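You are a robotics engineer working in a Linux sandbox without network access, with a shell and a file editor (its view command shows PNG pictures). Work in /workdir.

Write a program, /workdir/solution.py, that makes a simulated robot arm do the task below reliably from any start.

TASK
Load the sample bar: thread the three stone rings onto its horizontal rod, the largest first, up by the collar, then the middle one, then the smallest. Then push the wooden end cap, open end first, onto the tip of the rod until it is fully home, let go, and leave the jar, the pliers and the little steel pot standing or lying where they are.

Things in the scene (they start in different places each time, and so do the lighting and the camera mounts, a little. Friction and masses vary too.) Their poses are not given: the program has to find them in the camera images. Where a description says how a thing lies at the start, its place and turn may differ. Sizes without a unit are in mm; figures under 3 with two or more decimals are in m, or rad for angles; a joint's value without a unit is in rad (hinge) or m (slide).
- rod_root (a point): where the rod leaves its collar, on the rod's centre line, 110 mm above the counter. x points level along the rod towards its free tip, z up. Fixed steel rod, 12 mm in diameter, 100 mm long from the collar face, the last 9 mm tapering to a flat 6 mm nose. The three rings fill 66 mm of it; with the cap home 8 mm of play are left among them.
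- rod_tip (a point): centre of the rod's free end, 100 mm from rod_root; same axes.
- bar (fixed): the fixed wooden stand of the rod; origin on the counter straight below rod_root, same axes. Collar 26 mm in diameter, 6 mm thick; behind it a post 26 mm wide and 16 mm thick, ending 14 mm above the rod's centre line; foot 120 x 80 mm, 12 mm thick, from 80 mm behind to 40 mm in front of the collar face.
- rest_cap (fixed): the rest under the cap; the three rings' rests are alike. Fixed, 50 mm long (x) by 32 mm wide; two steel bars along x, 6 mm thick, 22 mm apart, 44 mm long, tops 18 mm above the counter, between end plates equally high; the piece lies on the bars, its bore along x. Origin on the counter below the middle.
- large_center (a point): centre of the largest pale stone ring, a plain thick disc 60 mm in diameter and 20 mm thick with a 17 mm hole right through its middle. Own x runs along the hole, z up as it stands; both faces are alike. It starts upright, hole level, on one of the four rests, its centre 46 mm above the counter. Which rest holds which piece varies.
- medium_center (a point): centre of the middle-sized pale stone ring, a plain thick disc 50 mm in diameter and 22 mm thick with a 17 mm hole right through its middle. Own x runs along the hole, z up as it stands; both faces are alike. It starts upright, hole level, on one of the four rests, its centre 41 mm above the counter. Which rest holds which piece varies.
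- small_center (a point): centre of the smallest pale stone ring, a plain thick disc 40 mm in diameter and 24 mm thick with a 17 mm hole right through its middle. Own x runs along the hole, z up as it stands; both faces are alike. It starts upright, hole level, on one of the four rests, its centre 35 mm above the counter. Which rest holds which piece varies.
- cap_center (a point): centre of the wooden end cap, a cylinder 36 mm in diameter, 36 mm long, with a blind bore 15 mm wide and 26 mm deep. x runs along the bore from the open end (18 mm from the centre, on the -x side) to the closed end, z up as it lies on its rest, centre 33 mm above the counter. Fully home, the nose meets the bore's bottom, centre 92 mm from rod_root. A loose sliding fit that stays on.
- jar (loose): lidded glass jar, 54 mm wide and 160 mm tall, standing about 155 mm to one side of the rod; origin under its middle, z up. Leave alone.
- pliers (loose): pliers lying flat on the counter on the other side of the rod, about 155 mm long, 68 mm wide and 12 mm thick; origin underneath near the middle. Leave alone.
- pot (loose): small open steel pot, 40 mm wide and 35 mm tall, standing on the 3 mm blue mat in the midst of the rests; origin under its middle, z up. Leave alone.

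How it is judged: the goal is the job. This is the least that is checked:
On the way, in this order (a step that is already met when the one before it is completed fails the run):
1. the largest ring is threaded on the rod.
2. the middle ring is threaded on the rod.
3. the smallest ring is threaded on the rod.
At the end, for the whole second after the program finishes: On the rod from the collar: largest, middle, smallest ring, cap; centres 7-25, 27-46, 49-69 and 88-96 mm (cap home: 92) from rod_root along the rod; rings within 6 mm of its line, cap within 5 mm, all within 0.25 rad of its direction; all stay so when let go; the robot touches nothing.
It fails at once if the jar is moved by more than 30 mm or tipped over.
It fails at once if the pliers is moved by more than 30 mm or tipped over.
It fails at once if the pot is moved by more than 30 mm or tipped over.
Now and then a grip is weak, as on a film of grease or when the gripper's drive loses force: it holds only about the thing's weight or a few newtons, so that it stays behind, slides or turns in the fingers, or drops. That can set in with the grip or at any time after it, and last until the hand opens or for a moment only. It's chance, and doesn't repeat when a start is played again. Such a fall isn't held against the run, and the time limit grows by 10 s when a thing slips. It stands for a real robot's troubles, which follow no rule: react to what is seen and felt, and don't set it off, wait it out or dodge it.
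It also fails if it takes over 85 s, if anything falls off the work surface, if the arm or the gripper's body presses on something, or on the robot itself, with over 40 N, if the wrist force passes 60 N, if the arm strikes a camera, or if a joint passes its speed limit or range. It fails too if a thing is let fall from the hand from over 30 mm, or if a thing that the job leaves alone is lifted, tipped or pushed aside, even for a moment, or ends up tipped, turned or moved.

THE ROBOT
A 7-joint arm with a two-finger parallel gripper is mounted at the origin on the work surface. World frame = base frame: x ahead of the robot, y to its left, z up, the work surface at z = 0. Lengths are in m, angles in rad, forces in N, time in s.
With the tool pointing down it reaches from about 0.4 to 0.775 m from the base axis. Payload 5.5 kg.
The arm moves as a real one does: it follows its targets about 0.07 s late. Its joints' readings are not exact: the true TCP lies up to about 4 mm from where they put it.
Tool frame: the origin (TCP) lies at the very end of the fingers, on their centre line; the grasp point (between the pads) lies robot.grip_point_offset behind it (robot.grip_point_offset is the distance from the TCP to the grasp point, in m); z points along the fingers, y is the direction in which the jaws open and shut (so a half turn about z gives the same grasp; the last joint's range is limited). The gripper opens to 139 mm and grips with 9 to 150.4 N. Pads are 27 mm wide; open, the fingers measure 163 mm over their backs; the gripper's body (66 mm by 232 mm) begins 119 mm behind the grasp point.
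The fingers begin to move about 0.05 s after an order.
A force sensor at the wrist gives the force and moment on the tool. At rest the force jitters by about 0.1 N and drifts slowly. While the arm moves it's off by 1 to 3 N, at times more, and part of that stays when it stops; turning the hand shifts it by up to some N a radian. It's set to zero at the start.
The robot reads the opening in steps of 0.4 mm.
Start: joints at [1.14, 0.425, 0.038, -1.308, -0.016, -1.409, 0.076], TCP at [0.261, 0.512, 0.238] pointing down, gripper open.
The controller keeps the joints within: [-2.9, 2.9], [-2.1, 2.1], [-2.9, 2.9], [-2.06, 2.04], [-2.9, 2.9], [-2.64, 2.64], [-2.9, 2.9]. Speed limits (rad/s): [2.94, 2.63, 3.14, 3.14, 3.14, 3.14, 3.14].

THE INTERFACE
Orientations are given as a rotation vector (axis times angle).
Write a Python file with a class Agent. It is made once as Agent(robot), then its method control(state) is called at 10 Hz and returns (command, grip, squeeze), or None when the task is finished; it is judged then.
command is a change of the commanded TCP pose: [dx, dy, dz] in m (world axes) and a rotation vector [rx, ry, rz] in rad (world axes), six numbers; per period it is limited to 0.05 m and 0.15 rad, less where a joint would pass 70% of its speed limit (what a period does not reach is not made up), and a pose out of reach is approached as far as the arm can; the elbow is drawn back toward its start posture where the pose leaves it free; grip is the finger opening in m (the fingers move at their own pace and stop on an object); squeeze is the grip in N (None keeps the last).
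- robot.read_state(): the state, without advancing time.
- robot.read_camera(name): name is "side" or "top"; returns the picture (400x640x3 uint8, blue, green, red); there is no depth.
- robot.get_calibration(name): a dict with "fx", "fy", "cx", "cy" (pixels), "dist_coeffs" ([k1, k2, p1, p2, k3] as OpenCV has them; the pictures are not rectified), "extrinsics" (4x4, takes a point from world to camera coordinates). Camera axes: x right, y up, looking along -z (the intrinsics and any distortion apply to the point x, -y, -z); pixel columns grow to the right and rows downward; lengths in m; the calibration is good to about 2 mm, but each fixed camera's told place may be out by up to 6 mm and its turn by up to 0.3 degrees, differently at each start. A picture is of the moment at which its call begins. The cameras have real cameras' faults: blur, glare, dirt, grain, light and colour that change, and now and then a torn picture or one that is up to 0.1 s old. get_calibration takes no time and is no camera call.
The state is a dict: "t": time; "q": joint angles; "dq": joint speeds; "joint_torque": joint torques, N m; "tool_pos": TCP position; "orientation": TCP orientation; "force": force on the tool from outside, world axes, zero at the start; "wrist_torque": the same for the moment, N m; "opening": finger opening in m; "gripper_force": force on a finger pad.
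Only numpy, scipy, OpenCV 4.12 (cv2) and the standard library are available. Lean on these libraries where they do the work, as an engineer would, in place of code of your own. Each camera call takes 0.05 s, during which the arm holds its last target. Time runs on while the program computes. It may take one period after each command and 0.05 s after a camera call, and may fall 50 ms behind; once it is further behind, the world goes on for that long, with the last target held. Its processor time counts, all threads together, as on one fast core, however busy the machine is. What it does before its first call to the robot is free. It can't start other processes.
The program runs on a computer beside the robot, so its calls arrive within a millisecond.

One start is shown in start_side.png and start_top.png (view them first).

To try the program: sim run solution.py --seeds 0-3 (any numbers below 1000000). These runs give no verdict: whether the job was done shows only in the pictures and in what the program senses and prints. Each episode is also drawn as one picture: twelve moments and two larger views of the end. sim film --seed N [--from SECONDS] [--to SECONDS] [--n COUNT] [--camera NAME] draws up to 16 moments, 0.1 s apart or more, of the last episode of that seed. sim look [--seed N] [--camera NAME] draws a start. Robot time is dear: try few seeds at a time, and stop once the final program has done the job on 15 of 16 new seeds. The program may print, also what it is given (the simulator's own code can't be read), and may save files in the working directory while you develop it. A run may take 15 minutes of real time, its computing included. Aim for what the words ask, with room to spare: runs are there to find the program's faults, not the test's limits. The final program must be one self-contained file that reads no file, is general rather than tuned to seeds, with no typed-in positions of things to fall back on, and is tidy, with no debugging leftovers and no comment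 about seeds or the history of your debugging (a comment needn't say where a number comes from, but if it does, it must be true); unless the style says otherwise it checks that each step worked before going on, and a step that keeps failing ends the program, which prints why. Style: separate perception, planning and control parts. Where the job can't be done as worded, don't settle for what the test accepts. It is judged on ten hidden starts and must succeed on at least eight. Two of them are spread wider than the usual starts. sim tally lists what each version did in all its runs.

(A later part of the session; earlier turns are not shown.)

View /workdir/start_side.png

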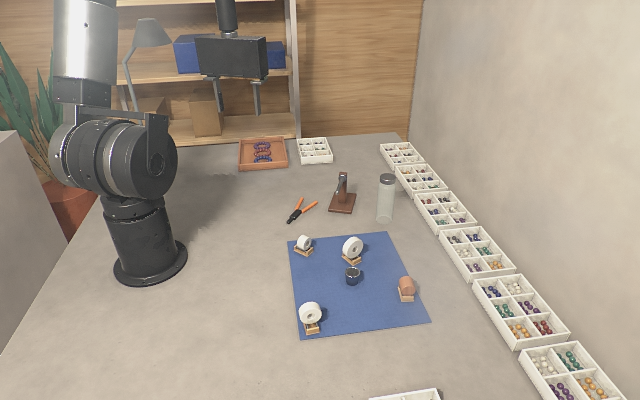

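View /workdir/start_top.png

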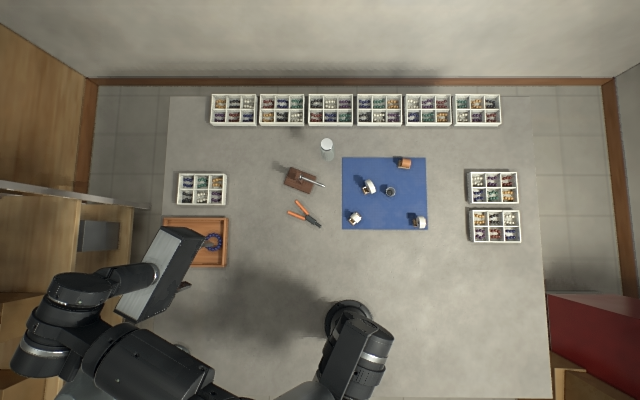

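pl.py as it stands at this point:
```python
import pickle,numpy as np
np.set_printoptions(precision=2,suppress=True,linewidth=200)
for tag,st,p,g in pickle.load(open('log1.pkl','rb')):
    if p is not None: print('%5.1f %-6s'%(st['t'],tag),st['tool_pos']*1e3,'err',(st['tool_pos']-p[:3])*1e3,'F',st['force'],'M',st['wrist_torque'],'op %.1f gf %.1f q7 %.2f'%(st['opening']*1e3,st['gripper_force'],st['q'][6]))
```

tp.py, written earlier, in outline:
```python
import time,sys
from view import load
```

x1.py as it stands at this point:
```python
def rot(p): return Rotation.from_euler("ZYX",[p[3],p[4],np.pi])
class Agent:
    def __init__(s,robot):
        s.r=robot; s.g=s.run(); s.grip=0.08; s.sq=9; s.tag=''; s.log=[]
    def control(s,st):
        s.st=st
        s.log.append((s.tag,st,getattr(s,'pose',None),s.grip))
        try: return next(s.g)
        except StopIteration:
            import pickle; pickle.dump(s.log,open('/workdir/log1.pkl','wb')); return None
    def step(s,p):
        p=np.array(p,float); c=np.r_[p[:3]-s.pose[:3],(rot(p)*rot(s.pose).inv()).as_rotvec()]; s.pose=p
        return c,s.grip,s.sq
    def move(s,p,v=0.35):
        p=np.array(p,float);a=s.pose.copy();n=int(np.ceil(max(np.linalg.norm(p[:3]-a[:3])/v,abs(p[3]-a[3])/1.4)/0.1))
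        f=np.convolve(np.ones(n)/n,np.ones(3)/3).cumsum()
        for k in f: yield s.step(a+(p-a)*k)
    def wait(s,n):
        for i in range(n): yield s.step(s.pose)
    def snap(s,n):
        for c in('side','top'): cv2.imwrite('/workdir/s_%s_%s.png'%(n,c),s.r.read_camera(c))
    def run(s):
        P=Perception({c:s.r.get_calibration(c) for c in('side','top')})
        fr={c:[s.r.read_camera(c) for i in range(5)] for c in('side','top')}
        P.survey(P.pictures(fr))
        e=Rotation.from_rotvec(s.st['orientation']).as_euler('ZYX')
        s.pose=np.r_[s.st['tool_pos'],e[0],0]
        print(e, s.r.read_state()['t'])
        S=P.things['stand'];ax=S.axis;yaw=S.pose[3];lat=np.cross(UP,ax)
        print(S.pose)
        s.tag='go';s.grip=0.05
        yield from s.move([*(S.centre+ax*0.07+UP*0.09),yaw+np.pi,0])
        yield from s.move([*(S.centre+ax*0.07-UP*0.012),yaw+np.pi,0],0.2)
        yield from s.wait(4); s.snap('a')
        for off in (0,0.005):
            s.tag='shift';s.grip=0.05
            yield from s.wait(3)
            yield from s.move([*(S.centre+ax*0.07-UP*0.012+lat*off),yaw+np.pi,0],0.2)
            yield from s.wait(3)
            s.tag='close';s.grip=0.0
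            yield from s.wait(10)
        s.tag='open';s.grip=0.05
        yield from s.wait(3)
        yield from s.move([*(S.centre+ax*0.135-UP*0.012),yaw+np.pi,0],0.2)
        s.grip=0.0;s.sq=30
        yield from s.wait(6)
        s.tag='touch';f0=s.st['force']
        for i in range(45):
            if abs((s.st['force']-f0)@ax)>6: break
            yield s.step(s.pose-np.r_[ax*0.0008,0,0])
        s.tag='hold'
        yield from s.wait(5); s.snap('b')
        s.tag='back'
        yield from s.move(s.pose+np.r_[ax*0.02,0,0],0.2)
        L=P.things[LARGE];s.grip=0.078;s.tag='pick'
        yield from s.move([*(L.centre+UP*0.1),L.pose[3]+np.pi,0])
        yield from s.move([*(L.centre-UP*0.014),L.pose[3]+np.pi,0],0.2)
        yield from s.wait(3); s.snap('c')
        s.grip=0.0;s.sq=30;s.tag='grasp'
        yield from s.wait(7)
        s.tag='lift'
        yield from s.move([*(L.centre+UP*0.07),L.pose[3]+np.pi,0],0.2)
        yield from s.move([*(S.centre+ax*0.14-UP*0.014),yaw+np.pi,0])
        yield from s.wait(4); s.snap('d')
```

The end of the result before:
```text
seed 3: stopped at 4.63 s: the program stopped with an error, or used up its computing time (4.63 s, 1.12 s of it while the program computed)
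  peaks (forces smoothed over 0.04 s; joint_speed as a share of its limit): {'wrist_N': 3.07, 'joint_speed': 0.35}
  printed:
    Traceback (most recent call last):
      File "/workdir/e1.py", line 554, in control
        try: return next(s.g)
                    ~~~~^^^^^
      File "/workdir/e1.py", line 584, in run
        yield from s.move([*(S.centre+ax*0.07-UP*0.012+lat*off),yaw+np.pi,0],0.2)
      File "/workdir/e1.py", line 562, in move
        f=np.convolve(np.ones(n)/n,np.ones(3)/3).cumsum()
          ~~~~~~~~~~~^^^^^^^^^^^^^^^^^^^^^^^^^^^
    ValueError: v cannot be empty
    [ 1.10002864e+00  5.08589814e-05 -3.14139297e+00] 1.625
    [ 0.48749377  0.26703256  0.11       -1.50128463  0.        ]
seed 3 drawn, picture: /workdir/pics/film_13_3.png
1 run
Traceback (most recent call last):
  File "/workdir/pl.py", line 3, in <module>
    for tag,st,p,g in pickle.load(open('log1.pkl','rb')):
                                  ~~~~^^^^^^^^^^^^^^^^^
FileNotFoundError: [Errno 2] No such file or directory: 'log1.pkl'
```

```bash
cd /workdir; sed -i 's/n=int(np.ceil(max/n=1+int((max/' x1.py; cat p_head.py p_perc.py x1.py > e1.py; sim run e1.py --seeds 3-3; python3 pl.py
python3 -c "
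import cv2,numpy as np
r=[np.hstack([cv2.resize(cv2.imread('s_%s_side.png'%n)[90:330,270:430],None,fx=3,fy=3,interpolation=cv2.INTER_CUBIC) for n in 'abcd']),np.hstack([cv2.resize(cv2.imread('s_%s_top.png'%n)[110:270,250:410],None,fx=3,fy=3,interpolation=cv2.INTER_CUBIC) for n in 'abcd'])]
cv2.imwrite('z.png',np.vstack(r))"
```

View /workdir/z.png

```text
seed 3: ran (21.03 s, 1.03 s of it while the program computed)
  peaks (forces smoothed over 0.04 s; joint_speed as a share of its limit): {'wrist_N': 25.43, 'joint_speed': 0.35}
  printed:
    [ 1.10002864e+00  5.08589814e-05 -3.14139297e+00] 1.5333
    [ 0.48749377  0.26703256  0.11       -1.50128463  0.        ]
seed 3 drawn, picture: /workdir/pics/film_14_3.png
1 run
  1.6 go     [261.91 510.63 237.82] err [-5.22  6.9   0.42] F [-2.22  1.69  0.52] M [0.27 0.17 0.01] op 132.4 gf 0.0 q7 0.06
  1.7 go     [269.84 499.02 235.55] err [-10.17  12.8    0.29] F [0.69 0.97 1.  ] M [0.23 0.17 0.01] op 106.8 gf 0.0 q7 0.01
  1.8 go     [285.48 478.01 233.31] err [-13.83  18.07   1.25] F [-1.36 -0.9   0.74] M [0.21 0.14 0.01] op 78.0 gf 0.0 q7 -0.07
  1.9 go     [306.24 450.41 231.25] err [-12.38  16.74   2.39] F [ 0.82 -2.79  0.07] M [-0.04 -0.02  0.  ] op 54.8 gf 0.0 q7 -0.17
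  2.0 go     [326.61 423.52 229.03] err [-11.31  16.12   3.39] F [-2.44  0.67  1.48] M [-0.02 -0.02  0.01] op 50.4 gf 0.0 q7 -0.27
  2.1 go     [346.04 397.23 225.89] err [-11.18  16.11   3.45] F [-0.76 -0.84  1.63] M [-0.    0.01  0.01] op 50.0 gf 0.0 q7 -0.38
  2.2 go     [365.34 370.96 222.53] err [-11.18  16.11   3.3 ] F [ 1.12 -1.23  0.94] M [0.01 0.01 0.  ] op 50.0 gf 0.0 q7 -0.49
  2.3 go     [384.68 344.69 219.28] err [-11.15  16.12   3.25] F [ 1.55  1.28 -0.2 ] M [-0.    0.01  0.  ] op 50.0 gf 0.0 q7 -0.60
  2.4 go     [404.04 318.46 216.25] err [-11.1   16.16   3.43] F [-0.41 -1.04  2.61] M [0.02 0.   0.  ] op 50.0 gf 0.0 q7 -0.71
  2.5 go     [423.57 292.31 213.99] err [-10.88  16.29   4.38] F [-0.66 -0.8   1.81] M [-0.    0.01  0.01] op 50.0 gf 0.0 q7 -0.82
  2.6 go     [442.53 265.72 210.74] err [-11.22  15.97   4.33] F [ 2.4   0.71 -2.7 ] M [-0.01  0.02  0.  ] op 50.0 gf 0.0 q7 -0.93
  2.7 go     [461.43 239.21 207.16] err [-11.63  15.73   3.95] F [1.61 0.82 1.04] M [0.   0.02 0.  ] op 50.0 gf 0.0 q7 -1.04
  2.8 go     [478.86 214.63 203.83] err [-7.06  8.67  2.76] F [ 1.78 -1.63  0.66] M [-0.21 -0.14 -0.  ] op 50.0 gf 0.0 q7 -1.13
  2.9 go     [489.52 198.76 201.33] err [-2.84  1.56  1.33] F [ 0.69 -2.14 -1.03] M [-0.21 -0.14 -0.01] op 50.0 gf 0.0 q7 -1.19
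  3.0 go     [494.39 193.43 198.99] err [ 2.04 -3.77  4.66] F [ 1.11 -2.54  0.58] M [-0.23 -0.17 -0.  ] op 50.0 gf 0.0 q7 -1.21
  3.1 go     [494.22 196.31 191.93] err [ 1.86 -0.89  8.93] F [-0.56  0.9   1.17] M [ 0.04 -0.02 -0.  ] op 50.0 gf 0.0 q7 -1.21
  3.2 go     [493.29 198.43 178.29] err [ 0.93  1.23 12.29] F [ 0.21 -0.81  0.96] M [ 0.02  0.   -0.  ] op 50.0 gf 0.0 q7 -1.21
  3.3 go     [492.34 199.27 160.34] err [-0.01  2.07 11.34] F [ 0.58 -1.49 -0.37] M [ 0.03  0.03 -0.  ] op 50.0 gf 0.0 q7 -1.21
  3.4 go     [492.03 199.24 142.67] err [-0.33  2.04 10.67] F [-1.84  0.34  0.67] M [-0.    0.    0.01] op 50.0 gf 0.0 q7 -1.22
  3.5 go     [492.06 199.2  125.61] err [-0.3   2.   10.61] F [-0.75  1.21 -0.21] M [ 0.    0.01 -0.  ] op 50.0 gf 0.0 q7 -1.22
  3.6 go     [491.42 198.93 110.14] err [-0.94  1.73  6.48] F [ 0.25 -0.45 -1.24] M [-0.01  0.04  0.  ] op 50.0 gf 0.0 q7 -1.22
  3.7 go     [491.12 198.62 100.37] err [-1.24  1.42  2.37] F [-0.25 -0.35 -0.54] M [0.   0.03 0.  ] op 50.0 gf 0.0 q7 -1.22
  3.8 go     [491.29 198.47  97.09] err [-1.06  1.27 -0.91] F [-0.25  0.14 -1.18] M [ 0.01  0.03 -0.  ] op 50.0 gf 0.0 q7 -1.22
  3.9 go     [491.59 198.19  97.38] err [-0.76  0.99 -0.62] F [-0.13  0.39  0.01] M [0.01 0.02 0.  ] op 50.0 gf 0.0 q7 -1.22
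  4.0 go     [491.99 197.76  97.87] err [-0.36  0.56 -0.13] F [ 0.12 -0.2  -0.07] M [ 0. -0.  0.] op 50.0 gf 0.0 q7 -1.22
  4.1 go     [492.27 197.36  98.1 ] err [-0.08  0.15  0.1 ] F [ 0.03 -0.01 -0.07] M [ 0. -0.  0.] op 50.0 gf 0.0 q7 -1.22
  4.3 shift  [492.64 196.9   98.15] err [ 0.28 -0.3   0.15] F [-0.37 -0.11 -0.09] M [0.01 0.01 0.01] op 50.0 gf 0.0 q7 -1.22
  4.4 shift  [492.66 197.08  98.12] err [ 0.31 -0.12  0.12] F [-0.31 -0.02  0.11] M [0.01 0.   0.  ] op 50.0 gf 0.0 q7 -1.22
  4.5 shift  [492.69 197.18  98.08] err [ 0.34 -0.02  0.08] F [-0.42  0.06  0.01] M [0.01 0.   0.01] op 50.0 gf 0.0 q7 -1.22
  4.6 shift  [492.69 197.21  98.07] err [0.34 0.01 0.07] F [-0.35  0.05 -0.1 ] M [0.01 0.   0.01] op 50.0 gf 0.0 q7 -1.22
  4.7 shift  [492.61 197.19  98.09] err [ 0.26 -0.02  0.09] F [-0.34  0.05 -0.01] M [0.01 0.   0.  ] op 50.0 gf 0.0 q7 -1.22
  4.8 shift  [492.55 197.19  98.1 ] err [ 0.19 -0.02  0.1 ] F [-0.26  0.12 -0.19] M [0.01 0.01 0.01] op 50.0 gf 0.0 q7 -1.22
  4.9 shift  [492.5  197.16  98.07] err [ 0.15 -0.04  0.07] F [-0.28  0.06 -0.11] M [0.   0.   0.01] op 50.0 gf 0.0 q7 -1.22
  5.0 shift  [492.47 197.15  98.04] err [ 0.11 -0.05  0.04] F [-0.2   0.12 -0.16] M [0.01 0.01 0.  ] op 50.0 gf 0.0 q7 -1.22
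  5.1 shift  [492.44 197.14  98.02] err [ 0.09 -0.06  0.02] F [-0.15 -0.08 -0.02] M [0.   0.01 0.  ] op 50.0 gf 0.0 q7 -1.22
  5.2 close  [492.54 197.19  98.02] err [ 0.18 -0.01  0.02] F [-0.17  0.03 -0.14] M [0.01 0.   0.  ] op 43.7 gf 0.0 q7 -1.22
  5.3 close  [492.52 197.19  98.02] err [ 0.16 -0.01  0.02] F [-0.06  0.17 -0.02] M [ 0.01  0.   -0.  ] op 18.1 gf 0.0 q7 -1.22
  5.4 close  [489.63 196.85  97.58] err [-2.72 -0.35 -0.42] F [-13.58  -0.3   12.21] M [-0.02  3.62 -0.16] op 11.8 gf 9.0 q7 -1.22
  5.5 close  [489.63 196.86  97.62] err [-2.73 -0.34 -0.38] F [-11.46  -0.15   6.62] M [-0.13  3.18 -0.16] op 11.8 gf 9.0 q7 -1.22
  5.6 close  [489.63 196.87  97.62] err [-2.73 -0.33 -0.38] F [-11.91  -1.08   7.79] M [-0.3   3.31 -0.15] op 11.8 gf 9.0 q7 -1.22
  5.7 close  [489.63 196.85  97.6 ] err [-2.72 -0.35 -0.4 ] F [-13.    -0.81  10.37] M [-0.26  3.57 -0.15] op 11.8 gf 9.0 q7 -1.22
  5.8 close  [489.64 196.86  97.6 ] err [-2.72 -0.34 -0.4 ] F [-13.21  -1.1    9.99] M [-0.33  3.69 -0.15] op 11.8 gf 9.0 q7 -1.22
  5.9 close  [489.63 196.86  97.62] err [-2.72 -0.34 -0.38] F [-11.75  -0.49   7.98] M [-0.23  3.3  -0.16] op 11.8 gf 9.0 q7 -1.22
  6.0 close  [489.64 196.85  97.61] err [-2.72 -0.35 -0.39] F [-12.09  -0.6    8.69] M [-0.23  3.36 -0.15] op 11.8 gf 9.0 q7 -1.22
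  6.1 close  [489.62 196.85  97.61] err [-2.73 -0.35 -0.39] F [-12.    -0.57   8.48] M [-0.23  3.34 -0.15] op 11.8 gf 9.0 q7 -1.22
  6.2 shift  [491.18 197.03  97.69] err [-1.17 -0.17 -0.31] F [-0.04  0.26  0.  ] M [ 0.05 -0.12  0.01] op 18.1 gf 0.0 q7 -1.22
  6.3 shift  [491.96 196.84  97.71] err [-0.4  -0.36 -0.29] F [-0.2  -0.05 -0.26] M [0. 0. 0.] op 42.2 gf 0.0 q7 -1.22
  6.4 shift  [492.03 196.88  97.73] err [-0.33 -0.32 -0.27] F [-0.05 -0.07 -0.26] M [0.   0.01 0.01] op 48.9 gf 0.0 q7 -1.22
  6.5 shift  [493.23 197.35  98.31] err [-0.79  0.03  0.31] F [-1.24  0.01 -0.27] M [ 0.    0.06 -0.  ] op 50.0 gf 0.0 q7 -1.22
  6.6 shift  [495.96 197.92  99.27] err [0.28 0.49 1.27] F [0.57 0.8  0.47] M [ 0.02 -0.01 -0.01] op 50.0 gf 0.0 q7 -1.22
  6.7 shift  [497.31 197.76  98.91] err [-0.03  0.21  0.91] F [ 0.16  0.25 -0.06] M [-0.    0.01  0.  ] op 50.0 gf 0.0 q7 -1.22
  6.8 shift  [498.02 197.54  98.07] err [ 0.67 -0.01  0.07] F [-0.03  0.16 -0.39] M [ 0.01 -0.03  0.01] op 50.0 gf 0.0 q7 -1.22
  6.9 shift  [497.76 197.45  97.81] err [ 0.42 -0.1  -0.19] F [-0.05  0.07 -0.05] M [ 0. -0.  0.] op 50.0 gf 0.0 q7 -1.22
  7.0 shift  [497.71 197.49  97.81] err [ 0.37 -0.06 -0.19] F [-0.27 -0.11 -0.31] M [ 0.  0. -0.] op 50.0 gf 0.0 q7 -1.22
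  7.1 close  [497.67 197.56  97.8 ] err [ 0.33  0.01 -0.2 ] F [-0.12 -0.03 -0.45] M [ 0.   -0.   -0.01] op 43.7 gf 0.0 q7 -1.22
  7.2 close  [495.46 197.34  97.59] err [-1.88 -0.21 -0.41] F [-20.01   3.77  17.59] M [ 1.13  5.46 -0.23] op 23.6 gf 8.9 q7 -1.22
  7.3 close  [493.74 197.15  97.3 ] err [-3.6  -0.39 -0.7 ] F [-18.41   0.48  15.96] M [ 0.07  5.08 -0.17] op 20.1 gf 9.0 q7 -1.22
  7.4 close  [493.74 197.15  97.3 ] err [-3.6 -0.4 -0.7] F [-18.15   0.7   16.02] M [ 0.07  5.07 -0.16] op 20.1 gf 9.0 q7 -1.22
  7.5 close  [493.74 197.16  97.3 ] err [-3.6  -0.38 -0.7 ] F [-18.03  -0.15  16.14] M [-0.13  5.06 -0.15] op 20.1 gf 9.0 q7 -1.22
  7.6 close  [493.72 197.18  97.29] err [-3.63 -0.37 -0.71] F [-17.84  -0.81  16.97] M [-0.33  5.05 -0.14] op 20.1 gf 9.0 q7 -1.22
  7.7 close  [493.71 197.17  97.29] err [-3.63 -0.38 -0.71] F [-17.98  -1.19  18.04] M [-0.4   5.06 -0.14] op 20.1 gf 9.0 q7 -1.22
  7.8 close  [493.73 197.18  97.31] err [-3.62 -0.37 -0.69] F [-17.76  -1.49  16.57] M [-0.48  4.99 -0.14] op 20.1 gf 9.0 q7 -1.22
  7.9 close  [493.63 197.18  97.29] err [-3.71 -0.37 -0.71] F [-18.    -1.44  16.52] M [-0.46  5.03 -0.15] op 20.1 gf 9.0 q7 -1.22
  8.0 close  [493.61 197.18  97.29] err [-3.74 -0.37 -0.71] F [-18.04  -1.37  16.56] M [-0.43  5.03 -0.15] op 20.1 gf 9.0 q7 -1.22
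  8.1 open   [495.26 197.27  97.38] err [-2.08 -0.28 -0.62] F [ 0.6  -0.3   0.32] M [ 0.05 -0.16  0.01] op 26.4 gf 0.0 q7 -1.22
  8.2 open   [496.29 197.11  97.41] err [-1.06 -0.44 -0.59] F [-0.23  0.07 -0.22] M [0.01 0.   0.  ] op 45.7 gf 0.0 q7 -1.22
  8.3 open   [496.6  197.06  97.4 ] err [-0.74 -0.49 -0.6 ] F [ 0.12 -0.18 -0.21] M [-0.01 -0.01  0.01] op 49.6 gf 0.0 q7 -1.22
  8.4 open   [497.39 196.2   97.63] err [ 0.09  4.09 -0.37] F [0.42 0.72 0.49] M [ 0.16 -0.04  0.  ] op 50.0 gf 0.0 q7 -1.22
  8.5 open   [497.49 189.51  97.66] err [ 0.26  8.26 -0.34] F [ 0.17  1.07 -0.18] M [ 0.17 -0.01  0.01] op 50.0 gf 0.0 q7 -1.24
  8.6 open   [497.27 175.65  97.83] err [ 0.17 10.7  -0.17] F [-0.15  1.54  0.11] M [ 0.13 -0.    0.  ] op 50.0 gf 0.0 q7 -1.26
  8.7 open   [497.4  157.75  98.35] err [0.41 9.09 0.35] F [ 0.18  0.12 -1.16] M [-0.02 -0.    0.  ] op 50.0 gf 0.0 q7 -1.29
  8.8 open   [497.64 142.15  98.85] err [0.73 4.36 0.85] F [-1.1  -0.69  0.51] M [-0.16 -0.    0.  ] op 50.0 gf 0.0 q7 -1.32
  8.9 open   [497.67 133.36  98.82] err [0.8  1.   0.82] F [ 0.43 -1.87 -0.02] M [-0.14  0.    0.  ] op 50.0 gf 0.0 q7 -1.34
  9.0 open   [497.39 130.83  98.41] err [ 0.52 -1.53  0.41] F [-0.01 -0.44 -0.67] M [-0.08  0.02 -0.  ] op 43.7 gf 0.0 q7 -1.34
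  9.1 open   [497.35 131.29  98.41] err [ 0.48 -1.07  0.41] F [ 0.08  0.15 -0.66] M [0.01 0.   0.  ] op 18.1 gf 0.0 q7 -1.34
  9.2 open   [497.24 131.76  98.4 ] err [ 0.37 -0.6   0.4 ] F [-0.11  0.12 -0.35] M [0. 0. 0.] op 2.4 gf 0.0 q7 -1.34
  9.3 open   [497.16 132.24  98.36] err [ 0.29 -0.12  0.36] F [-0.32 -0.21 -0.03] M [0.01 0.01 0.01] op 0.4 gf 0.0 q7 -1.34
  9.4 open   [497.12 132.55  98.32] err [0.25 0.19 0.32] F [-0.35  0.08 -0.09] M [0.01 0.01 0.01] op 0.4 gf 0.0 q7 -1.34
  9.5 open   [496.99 132.75  98.24] err [0.12 0.39 0.24] F [-0.29  0.    0.19] M [0.01 0.   0.  ] op 0.4 gf 0.0 q7 -1.34
  9.6 touch  [496.89 132.99  98.17] err [ 0.07 -0.17  0.17] F [-0.4  -0.03  0.01] M [-0.01  0.01  0.  ] op 0.4 gf 0.0 q7 -1.34
  9.7 touch  [496.83 133.5   98.16] err [ 0.07 -0.46  0.16] F [-0.01 -0.28  0.02] M [0.   0.01 0.  ] op 0.4 gf 0.0 q7 -1.34
  9.8 touch  [496.68 134.24  98.09] err [-0.02 -0.51  0.09] F [-0.14 -0.24  0.01] M [ 0.   -0.01  0.  ] op 0.4 gf 0.0 q7 -1.34
  9.9 touch  [496.44 134.99  97.86] err [-0.2  -0.56 -0.14] F [-0.35 -0.43  0.18] M [0.01 0.   0.  ] op 0.4 gf 0.0 q7 -1.34
 10.0 touch  [496.32 135.75  97.7 ] err [-0.27 -0.6  -0.3 ] F [-0.35  0.32 -0.4 ] M [0.   0.01 0.  ] op 0.4 gf 0.0 q7 -1.33
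 10.1 touch  [496.56 136.63  97.8 ] err [ 0.03 -0.51 -0.2 ] F [-0.38  0.05  0.13] M [ 0.01  0.   -0.  ] op 0.4 gf 0.0 q7 -1.33
 10.2 touch  [496.76 137.5   97.91] err [ 0.28 -0.44 -0.09] F [-0.04 -0.55 -0.08] M [ 0.01 -0.    0.  ] op 0.4 gf 0.0 q7 -1.33
 10.3 touch  [496.85 138.36  97.96] err [ 0.43 -0.38 -0.04] F [-0.19 -0.3  -0.09] M [0.01 0.   0.  ] op 0.4 gf 0.0 q7 -1.33
 10.4 touch  [496.88 139.18  97.99] err [ 0.51 -0.36 -0.01] F [-0.55 -0.07 -0.39] M [ 0.01 -0.   -0.  ] op 0.4 gf 0.0 q7 -1.33
 10.5 touch  [496.65 139.92  98.  ] err [ 0.34 -0.42 -0.  ] F [-0.23 -0.03  0.17] M [ 0.    0.01 -0.  ] op 0.4 gf 0.0 q7 -1.33
 10.6 touch  [496.52 140.68  98.  ] err [ 0.26 -0.45 -0.  ] F [-0.42  0.   -0.37] M [0.01 0.   0.01] op 0.4 gf 0.0 q7 -1.32
 10.7 touch  [496.42 141.47  98.  ] err [ 0.21 -0.47 -0.  ] F [ 0.21 -0.04 -0.57] M [-0. -0. -0.] op 0.4 gf 0.0 q7 -1.32
 10.8 touch  [496.35 142.26  98.02] err [ 0.2  -0.47  0.02] F [-0.36  0.26 -0.13] M [ 0.01  0.   -0.  ] op 0.4 gf 0.0 q7 -1.32
 10.9 touch  [496.27 143.06  98.02] err [ 0.18 -0.48  0.02] F [-0.09 -0.15  0.05] M [0. 0. 0.] op 0.4 gf 0.0 q7 -1.32
 11.0 touch  [496.2  143.85  98.01] err [ 0.17 -0.48  0.01] F [-0.26 -0.03 -0.07] M [ 0.   -0.    0.01] op 0.4 gf 0.0 q7 -1.32
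 11.1 touch  [496.13 144.65  98.01] err [ 0.15 -0.48  0.01] F [ 0.11  0.04 -0.41] M [ 0.    0.01 -0.  ] op 0.4 gf 0.0 q7 -1.32
 11.2 touch  [496.08 145.45  98.01] err [ 0.16 -0.48  0.01] F [-0.28 -0.14  0.18] M [ 0.   -0.    0.01] op 0.4 gf 0.0 q7 -1.31
 11.3 touch  [496.03 146.23  98.02] err [ 0.16 -0.49  0.02] F [-0.23 -0.04 -0.14] M [0.01 0.   0.  ] op 0.4 gf 0.0 q7 -1.31
 11.4 touch  [495.96 147.04  98.01] err [ 0.14 -0.49  0.01] F [-0.09  0.03  0.01] M [ 0.01 -0.    0.  ] op 0.4 gf 0.0 q7 -1.31
 11.5 touch  [495.9  147.84  98.01] err [ 0.14 -0.48  0.01] F [-0.43  0.16 -0.11] M [0.01 0.   0.  ] op 0.4 gf 0.0 q7 -1.31
 11.6 touch  [495.85 148.63  98.02] err [ 0.15 -0.49  0.02] F [-0.12 -0.22 -0.04] M [ 0.01  0.01 -0.  ] op 0.4 gf 0.0 q7 -1.31
 11.7 touch  [495.79 149.42  98.01] err [ 0.15 -0.49  0.01] F [-0.03  0.15 -0.39] M [-0.   -0.    0.01] op 0.4 gf 0.0 q7 -1.31
 11.8 touch  [495.74 150.24  98.01] err [ 0.15 -0.48  0.01] F [-0.14 -0.14 -0.41] M [ 0.01  0.   -0.01] op 0.4 gf 0.0 q7 -1.30
 11.9 touch  [495.68 151.03  98.02] err [ 0.15 -0.49  0.02] F [ 0.43 -0.   -0.2 ] M [ 0.01  0.   -0.  ] op 0.4 gf 0.0 q7 -1.30
 12.0 touch  [495.63 151.83  98.02] err [ 0.15 -0.48  0.02] F [ 0.04 -0.16 -0.32] M [0. 0. 0.] op 0.4 gf 0.0 q7 -1.30
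 12.1 touch  [495.57 152.62  98.02] err [ 0.14 -0.49  0.02] F [0.23 0.03 0.08] M [0.01 0.   0.  ] op 0.4 gf 0.0 q7 -1.30
 12.2 touch  [495.52 153.42  98.01] err [ 0.15 -0.49  0.01] F [-0.32 -0.34  0.16] M [0.01 0.   0.01] op 0.4 gf 0.0 q7 -1.30
 12.3 touch  [495.46 154.22  98.02] err [ 0.15 -0.48  0.02] F [-0.02 -0.25 -0.02] M [ 0.01  0.   -0.  ] op 0.4 gf 0.0 q7 -1.30
 12.4 touch  [495.4  155.01  98.01] err [ 0.14 -0.49  0.01] F [-0.13 -0.06 -0.32] M [ 0.    0.01 -0.  ] op 0.4 gf 0.0 q7 -1.29
 12.5 touch  [495.35 155.81  98.01] err [ 0.15 -0.49  0.01] F [-0.22 -0.2   0.01] M [ 0.01  0.   -0.  ] op 0.4 gf 0.0 q7 -1.29
 12.6 touch  [495.29 156.61  98.01] err [ 0.14 -0.49  0.01] F [ 0.04 -0.07 -0.11] M [0. 0. 0.] op 0.4 gf 0.0 q7 -1.29
 12.7 touch  [495.24 157.41  98.02] err [ 0.15 -0.48  0.02] F [-0.01  0.14 -0.26] M [ 0. -0.  0.] op 0.4 gf 0.0 q7 -1.29
 12.8 touch  [495.18 158.2   98.02] err [ 0.15 -0.49  0.02] F [-0.26 -0.28 -0.16] M [0. 0. 0.] op 0.4 gf 0.0 q7 -1.29
 12.9 touch  [495.12 159.    98.01] err [ 0.14 -0.5   0.01] F [ 0.18  0.33 -0.32] M [ 0.01 -0.01  0.  ] op 0.4 gf 0.0 q7 -1.29
 13.0 touch  [495.09 159.38  98.03] err [ 0.16 -0.91  0.03] F [ 0.42 -2.86 -0.26] M [-0.75 -0.11  0.  ] op 0.4 gf 1.4 q7 -1.29
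 13.1 touch  [495.06 159.5   98.04] err [ 0.19 -1.59  0.04] F [ 0.77 -6.53 -0.16] M [-1.74 -0.23  0.02] op 0.4 gf 3.2 q7 -1.28
 13.2 hold   [495.06 159.52  98.02] err [ 0.19 -1.57  0.02] F [ 0.88 -7.84  0.15] M [-2.09 -0.28  0.02] op 0.4 gf 3.9 q7 -1.28
 13.3 hold   [495.06 159.53  98.03] err [ 0.19 -1.56  0.03] F [ 0.72 -7.71  0.33] M [-2.07 -0.27  0.03] op 0.4 gf 3.8 q7 -1.28
 13.4 hold   [495.05 159.52  98.02] err [ 0.18 -1.57  0.02] F [ 1.13 -7.72  0.21] M [-2.07 -0.26  0.02] op 0.4 gf 3.8 q7 -1.28
 13.5 hold   [495.07 159.53  98.03] err [ 0.2  -1.56  0.03] F [ 0.92 -7.69  0.31] M [-2.07 -0.27  0.03] op 0.4 gf 3.8 q7 -1.28
 13.6 hold   [495.06 159.53  98.02] err [ 0.19 -1.56  0.02] F [ 0.93 -7.5   0.34] M [-2.07 -0.28  0.02] op 0.4 gf 3.8 q7 -1.28
 13.8 back   [495.15 158.99  97.93] err [-0.19  4.55 -0.07] F [0.7  1.53 0.55] M [ 0.2  -0.05  0.  ] op 0.4 gf 0.0 q7 -1.29
 13.9 back   [494.83 153.79  97.15] err [-0.96  6.   -0.85] F [-0.91  0.56 -0.33] M [ 0.06  0.02 -0.  ] op 0.4 gf 0.0 q7 -1.30
 14.0 back   [495.54 145.78  97.26] err [-0.72  4.65 -0.74] F [-1.37  0.84  0.45] M [-0.01 -0.    0.  ] op 0.4 gf 0.0 q7 -1.31
 14.1 pick   [496.23 137.35  98.04] err [-0.57  7.25 -1.42] F [-1.85  1.81 -0.07] M [0.12 0.01 0.01] op 6.7 gf 0.0 q7 -1.33
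 14.2 pick   [497.6  123.25 100.03] err [-0.28 15.23 -2.33] F [-0.18  1.53 -0.89] M [ 0.29 -0.    0.01] op 32.3 gf 0.0 q7 -1.36
 14.3 pick   [499.29  97.39 103.75] err [-0.22 22.5  -2.98] F [ 0.54  2.57 -0.08] M [0.27 0.01 0.01] op 61.1 gf 0.0 q7 -1.40
 14.4 pick   [501.17  62.35 108.73] err [ 0.02 20.58 -2.36] F [1.2  2.01 0.31] M [-0.03 -0.04  0.  ] op 76.0 gf 0.0 q7 -1.46
 14.5 pick   [502.07  27.77 113.15] err [-0.71 19.13 -2.3 ] F [-0.34  0.58  0.19] M [-0.02  0.01 -0.  ] op 77.6 gf 0.0 q7 -1.52
 14.6 pick   [503.73  -5.47 117.65] err [-0.67 19.01 -2.17] F [ 0.29 -0.63  0.24] M [0.02 0.   0.  ] op 78.0 gf 0.0 q7 -1.58
 14.7 pick   [505.7  -38.59 122.88] err [-0.33 19.02 -1.3 ] F [-0.85  1.36  1.72] M [ 0.01 -0.    0.  ] op 78.0 gf 0.0 q7 -1.63
 14.8 pick   [507.45 -71.75 127.61] err [-0.21 18.97 -0.93] F [-1.52 -1.67  0.58] M [ 0.01 -0.    0.  ] op 78.0 gf 0.0 q7 -1.69
 14.9 pick   [ 508.98 -104.93  131.93] err [-0.3  18.92 -0.98] F [-1.95 -0.83  0.72] M [0.01 0.   0.01] op 78.0 gf 0.0 q7 -1.74
 15.0 pick   [ 510.51 -138.11  136.23] err [-0.41 18.86 -1.05] F [-0.76 -0.43 -1.3 ] M [ 0.04 -0.02  0.  ] op 78.0 gf 0.0 q7 -1.79
 15.1 pick   [ 511.74 -171.97  140.7 ] err [-0.8  18.13 -0.93] F [0.2  1.65 1.18] M [-0.01  0.    0.  ] op 78.0 gf 0.0 q7 -1.84
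 15.2 pick   [ 512.55 -202.69  144.05] err [-1.08  9.49 -0.49] F [-2.43 -3.62 -0.14] M [-0.29 -0.01 -0.01] op 78.0 gf 0.0 q7 -1.88
 15.3 pick   [ 512.51 -221.29  145.33] err [-1.66  1.93 -0.67] F [-0.2  -2.4  -0.93] M [-0.31  0.01 -0.01] op 78.0 gf 0.0 q7 -1.90
 15.4 pick   [ 512.92 -226.98  144.12] err [-1.25 -3.76  4.45] F [-0.48 -2.26  1.25] M [-0.26  0.03 -0.  ] op 78.0 gf 0.0 q7 -1.91
 15.5 pick   [ 514.81 -224.33  136.55] err [ 0.64 -1.1   9.55] F [ 1.2  -0.54  1.79] M [ 0.03 -0.05 -0.01] op 78.0 gf 0.0 q7 -1.91
 15.6 pick   [ 515.63 -222.94  121.83] err [ 1.45  0.28 13.83] F [ 1.89 -0.2   1.97] M [ 0.01 -0.04 -0.  ] op 78.0 gf 0.0 q7 -1.91
 15.7 pick   [ 515.22 -221.95  101.85] err [ 1.05  1.28 12.85] F [ 1.06 -0.57 -0.04] M [0.02 0.01 0.01] op 78.0 gf 0.0 q7 -1.91
 15.8 pick   [ 514.97 -221.27   81.91] err [ 0.8   1.95 11.91] F [-0.63  0.42 -1.46] M [ 0.03 -0.   -0.  ] op 78.0 gf 0.0 q7 -1.91
 15.9 pick   [ 514.98 -221.21   62.81] err [ 0.81  2.01 11.81] F [ 0.19 -0.69 -0.08] M [ 0.02 -0.   -0.  ] op 78.0 gf 0.0 q7 -1.91
 16.0 pick   [ 514.22 -220.92   45.44] err [0.04 2.3  7.1 ] F [-1.52 -1.22 -2.49] M [0.03 0.03 0.  ] op 78.0 gf 0.0 q7 -1.91
 16.1 pick   [ 513.67 -220.95   34.37] err [-0.51  2.28  2.37] F [-0.6   0.15 -1.96] M [0.04 0.02 0.  ] op 78.0 gf 0.0 q7 -1.92
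 16.2 pick   [ 513.8  -221.43   30.72] err [-0.38  1.8  -1.28] F [ 0.04 -0.04 -0.64] M [0.04 0.03 0.  ] op 78.0 gf 0.0 q7 -1.92
 16.3 pick   [ 514.29 -222.26   31.46] err [ 0.12  0.96 -0.54] F [ 0.08 -0.41 -0.08] M [ 0. -0.  0.] op 78.0 gf 0.0 q7 -1.91
 16.4 pick   [ 514.8  -222.98   32.39] err [0.62 0.24 0.39] F [-0.49  0.02  0.31] M [ 0.   -0.02  0.  ] op 78.0 gf 0.0 q7 -1.91
 16.6 grasp  [ 514.53 -223.32   32.4 ] err [ 0.35 -0.1   0.4 ] F [-0.3  -0.06  0.1 ] M [-0. -0. -0.] op 71.7 gf 0.0 q7 -1.91
 16.7 grasp  [ 514.35 -223.24   32.04] err [ 0.17 -0.02  0.04] F [-0.23 -0.08  2.17] M [-0.03 -0.07 -0.  ] op 60.3 gf 30.0 q7 -1.91
 16.8 grasp  [ 514.35 -223.3    32.04] err [ 0.17 -0.07  0.04] F [-0.21  0.24  2.33] M [ 0.06 -0.01  0.  ] op 60.3 gf 30.0 q7 -1.91
 16.9 grasp  [ 514.31 -223.26   32.02] err [ 0.14 -0.04  0.02] F [-0.14  0.16  0.53] M [-0.01 -0.01 -0.  ] op 60.3 gf 19.9 q7 -1.91
 17.0 grasp  [ 514.28 -223.24   31.98] err [ 0.11 -0.02 -0.02] F [-0.11  0.03  0.37] M [-0.02 -0.03 -0.  ] op 60.3 gf 18.8 q7 -1.91
 17.1 grasp  [ 514.28 -223.24   31.97] err [ 0.11 -0.02 -0.03] F [-0.29 -0.04  0.16] M [-0.01 -0.03  0.  ] op 60.3 gf 18.8 q7 -1.90
 17.2 grasp  [ 514.27 -223.24   31.98] err [ 0.1  -0.02 -0.02] F [ 0.07 -0.15  0.14] M [-0.01 -0.03 -0.01] op 60.3 gf 18.8 q7 -1.90
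 17.3 lift   [ 513.85 -223.11   33.03] err [-0.32  0.11 -4.57] F [-0.22 -0.62 -2.04] M [-0.01  0.08 -0.  ] op 60.3 gf 18.7 q7 -1.90
 17.4 lift   [ 512.62 -222.62   40.04] err [-1.55  0.61 -8.76] F [-1.3  -0.04 -3.98] M [ 0.04  0.08 -0.  ] op 58.3 gf 29.9 q7 -1.90
 17.5 lift   [ 513.31 -222.88   54.37] err [ -0.86   0.35 -11.23] F [-0.82 -0.77 -3.27] M [ 0.01 -0.    0.  ] op 58.3 gf 30.0 q7 -1.90
 17.6 lift   [ 514.39 -223.29   72.78] err [ 0.22 -0.07 -9.62] F [ 0.16 -0.2  -1.56] M [ 0.   -0.03 -0.  ] op 58.3 gf 30.0 q7 -1.89
 17.7 lift   [ 514.88 -223.45   90.6 ] err [ 0.7  -0.23 -8.6 ] F [ 1.33  0.57 -1.25] M [ 0.01 -0.02  0.  ] op 58.3 gf 30.0 q7 -1.89
 17.8 lift   [ 515.41 -223.68  106.  ] err [ 1.23 -0.46 -4.4 ] F [-0.54  1.42 -0.33] M [-0.02 -0.05 -0.  ] op 58.3 gf 30.0 q7 -1.89
 17.9 lift   [ 515.48 -223.71  115.08] err [ 1.31 -0.49 -0.92] F [ 0.25  0.11 -0.29] M [-0.01 -0.04  0.  ] op 58.3 gf 30.0 q7 -1.89
 18.0 lift   [ 514.29 -221.41  116.9 ] err [ 0.63 -8.81  1.5 ] F [ 0.12 -3.41  0.68] M [-0.32 -0.02 -0.01] op 58.3 gf 30.0 q7 -1.88
 18.1 lift   [ 511.57 -207.29  113.7 ] err [ -1.06 -15.94  -0.49] F [-0.05 -4.13 -1.18] M [-0.32  0.   -0.01] op 58.3 gf 30.0 q7 -1.86
 18.2 lift   [ 510.09 -181.29  111.52] err [ -1.01 -21.81  -0.85] F [ 1.75 -2.71 -1.38] M [-0.27 -0.03 -0.01] op 58.3 gf 30.0 q7 -1.82
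 18.3 lift   [ 509.18 -147.46  110.62] err [ -0.37 -19.85   0.07] F [-0.55  3.12  0.62] M [ 0.05 -0.01  0.  ] op 58.3 gf 30.0 q7 -1.78
 18.4 lift   [ 508.42 -114.33  109.81] err [  0.41 -18.6    1.09] F [-1.    1.59  0.52] M [ 0.03 -0.02 -0.  ] op 58.3 gf 30.0 q7 -1.73
 18.5 lift   [506.94 -82.32 108.14] err [  0.47 -18.46   1.23] F [ 2.02  0.69 -0.72] M [ 0.01 -0.01 -0.  ] op 58.3 gf 30.0 q7 -1.68
 18.6 lift   [505.3  -50.49 106.21] err [  0.38 -18.5    1.12] F [-0.22 -0.05 -0.42] M [-0.   -0.01  0.01] op 58.3 gf 30.0 q7 -1.62
 18.7 lift   [503.74 -18.65 104.37] err [  0.35 -18.53   1.1 ] F [ 0.99  0.96 -3.34] M [-0.   -0.01 -0.  ] op 58.3 gf 30.0 q7 -1.57
 18.8 lift   [502.2   13.18 102.59] err [  0.35 -18.57   1.13] F [-0.52 -1.41 -0.76] M [-0.01 -0.01 -0.  ] op 58.3 gf 30.0 q7 -1.51
 18.9 lift   [500.71  45.04 101.02] err [  0.41 -18.59   1.38] F [ 0.28 -0.26 -0.25] M [ 0.01 -0.   -0.01] op 58.3 gf 30.0 q7 -1.46
 19.0 lift   [498.97  76.82  99.81] err [  0.22 -18.67   2.  ] F [-0.65  0.67 -1.22] M [-0.    0.02  0.  ] op 58.3 gf 30.0 q7 -1.40
 19.1 lift   [496.8  106.16  97.97] err [ -0.93 -10.58   1.37] F [ 0.31  2.6  -3.54] M [0.33 0.04 0.01] op 58.3 gf 30.0 q7 -1.35
 19.2 lift   [495.76 124.2   96.47] err [-1.46 -3.18  0.47] F [-0.65  1.63 -1.95] M [0.35 0.05 0.  ] op 58.3 gf 30.0 q7 -1.32
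 19.3 lift   [495.94 129.97  95.7 ] err [-1.28  2.59 -0.3 ] F [-0.39  2.28 -1.88] M [0.31 0.02 0.  ] op 58.3 gf 30.0 q7 -1.32
 19.4 lift   [496.71 127.63  95.88] err [-0.51  0.26 -0.12] F [-0.41 -0.35 -1.36] M [-0.02 -0.01 -0.  ] op 58.3 gf 30.0 q7 -1.32
 19.5 lift   [497.43 126.03  96.34] err [ 0.21 -1.34  0.34] F [ 0.29 -0.24 -1.44] M [-0.01  0.    0.  ] op 58.3 gf 30.0 q7 -1.32
 19.6 lift   [497.7  125.62  96.36] err [ 0.48 -1.75  0.36] F [ 0.11 -0.17 -1.44] M [-0.01 -0.01  0.  ] op 58.3 gf 30.0 q7 -1.32
```

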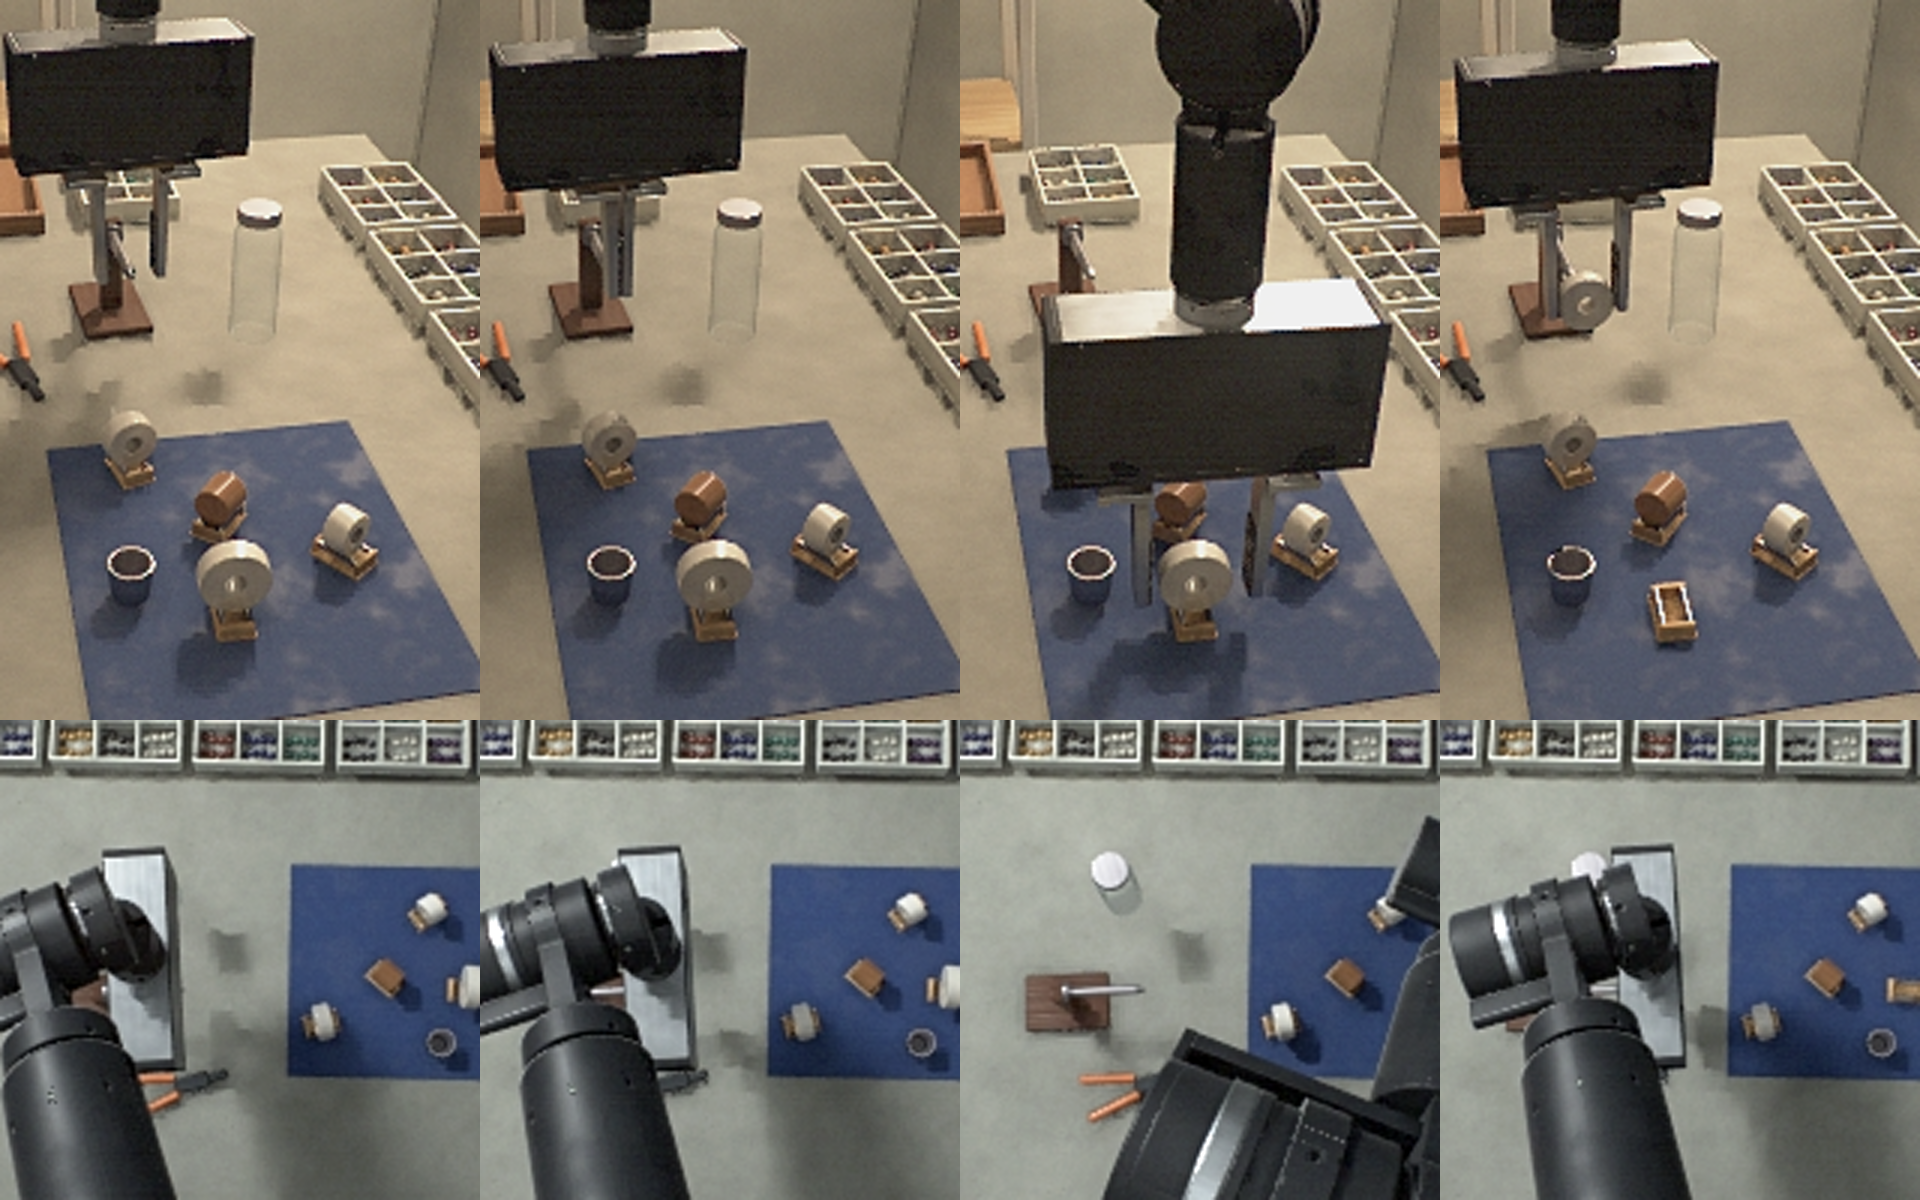

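```bash
cd /workdir; cat > tj.py <<'E'
from tp import *
L=[(225,53),(122,143),(179,90),(160,101),(155,96),(136,85),(125,88),(205,133),(142,72),(100,56),(146,56),(140,106)]
out=[];PP=[]
for d,l in zip(load(),L):
    P=Perception({c:d['cal_'+c] for c in('side','top')});pics=P.pictures({c:d[c] for c in('side','top')});P.survey(pics)
    S=P.things['stand'];j=P.cameras['top'].unproject(np.array(l)/2+[220,110],0.16)[0]
    T=[P.things[k].centre[:2] for k in KINDS]
    print((S.rotation.T@(j-S.centre))*1e3,j*1e3,'pot',np.array([np.linalg.norm(t-P.things['pot'].centre[:2]) for t in T])*1e3,'min pair',min(np.linalg.norm(a-b) for a in T for b in T if a is not b).round(3),'jar-piece',min(np.linalg.norm(t-j[:2]) for t in T).round(3),P.potdbg)
    # score maps
    ch=[Chart.lay_out(P.cameras[n],pics[n],0.158) for n in ('top','side')]
    c=((j[:2]-Chart.CORNER)/Chart.CELL).astype(int)
    out.append(np.vstack([cv2.resize(np.uint8(np.clip(cv2.getRectSubPix(x,(50,50),(float(c[1]),float(c[0])))*140,0,255)),None,fx=3,fy=3) for x in ch]))
cv2.imwrite('z.png',np.hstack(out))
E
OMP_NUM_THREADS=1 python3 tj.py
```

View /workdir/z.png

```text
[ 87.28 148.72  50.  ] [748.11  50.14 160.  ] pot [105.77 123.48  97.97 103.91] min pair 0.082 jar-piece 0.176 [np.float32(1.3483567), np.float32(0.48741728)]
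[ 45.85 138.71  50.  ] [580.27 257.84 160.  ] pot [154.75 151.2  202.73 228.03] min pair 0.096 jar-piece 0.307 [np.float32(1.023067), np.float32(0.44315204)]
[ 82.43 148.38  50.  ] [681.72 152.33 160.  ] pot [ 74.97 103.07  82.89 142.16] min pair 0.08 jar-piece 0.27 [np.float32(1.2220163), np.float32(0.52983236)]
[ 65.87 145.95  50.  ] [637.67 211.46 160.  ] pot [ 86.35 164.89 188.1  117.49] min pair 0.113 jar-piece 0.291 [np.float32(1.2653675), np.float32(0.547965)]
[ 45.71 145.91  50.  ] [670.93 207.08 160.  ] pot [84.6  94.24 99.58 82.05] min pair 0.091 jar-piece 0.317 [np.float32(1.1633337), np.float32(0.48494923)]
[ 13.63 155.87  50.  ] [681.78 223.68 160.  ] pot [ 92.79 266.55 159.21  80.59] min pair 0.109 jar-piece 0.264 [np.float32(1.2425473), np.float32(0.50946975)]
[ 86.47 145.93  50.  ] [685.64 249.54 160.  ] pot [103.55 106.62  87.42 181.44] min pair 0.091 jar-piece 0.324 [np.float32(1.131291), np.float32(0.5766518)]
[ 76.89 145.41  50.  ] [585.75 119.83 160.  ] pot [110.93  82.34 238.69 163.08] min pair 0.098 jar-piece 0.134 [np.float32(1.2898197), np.float32(0.68212426)]
[ 77.84 141.92  50.  ] [708.08 214.67 160.  ] pot [145.75 152.38  99.51  70.79] min pair 0.083 jar-piece 0.3 [np.float32(1.1132245), np.float32(0.48392487)]
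[ 14.8  146.63  50.  ] [759.5  300.24 160.  ] pot [127.93 259.75 111.06 232.69] min pair 0.092 jar-piece 0.378 [np.float32(1.3247911), np.float32(0.49424714)]
[ 37.92 156.34  50.  ] [722.65 213.94 160.  ] pot [109.42 105.33  77.22  84.73] min pair 0.087 jar-piece 0.33 [np.float32(1.1873846), np.float32(0.48925132)]
[ 86.34 145.03  50.  ] [652.8  241.65 160.  ] pot [210.24 107.12 177.96 142.58] min pair 0.112 jar-piece 0.39 [np.float32(1.3272216), np.float32(0.46453542)]
```

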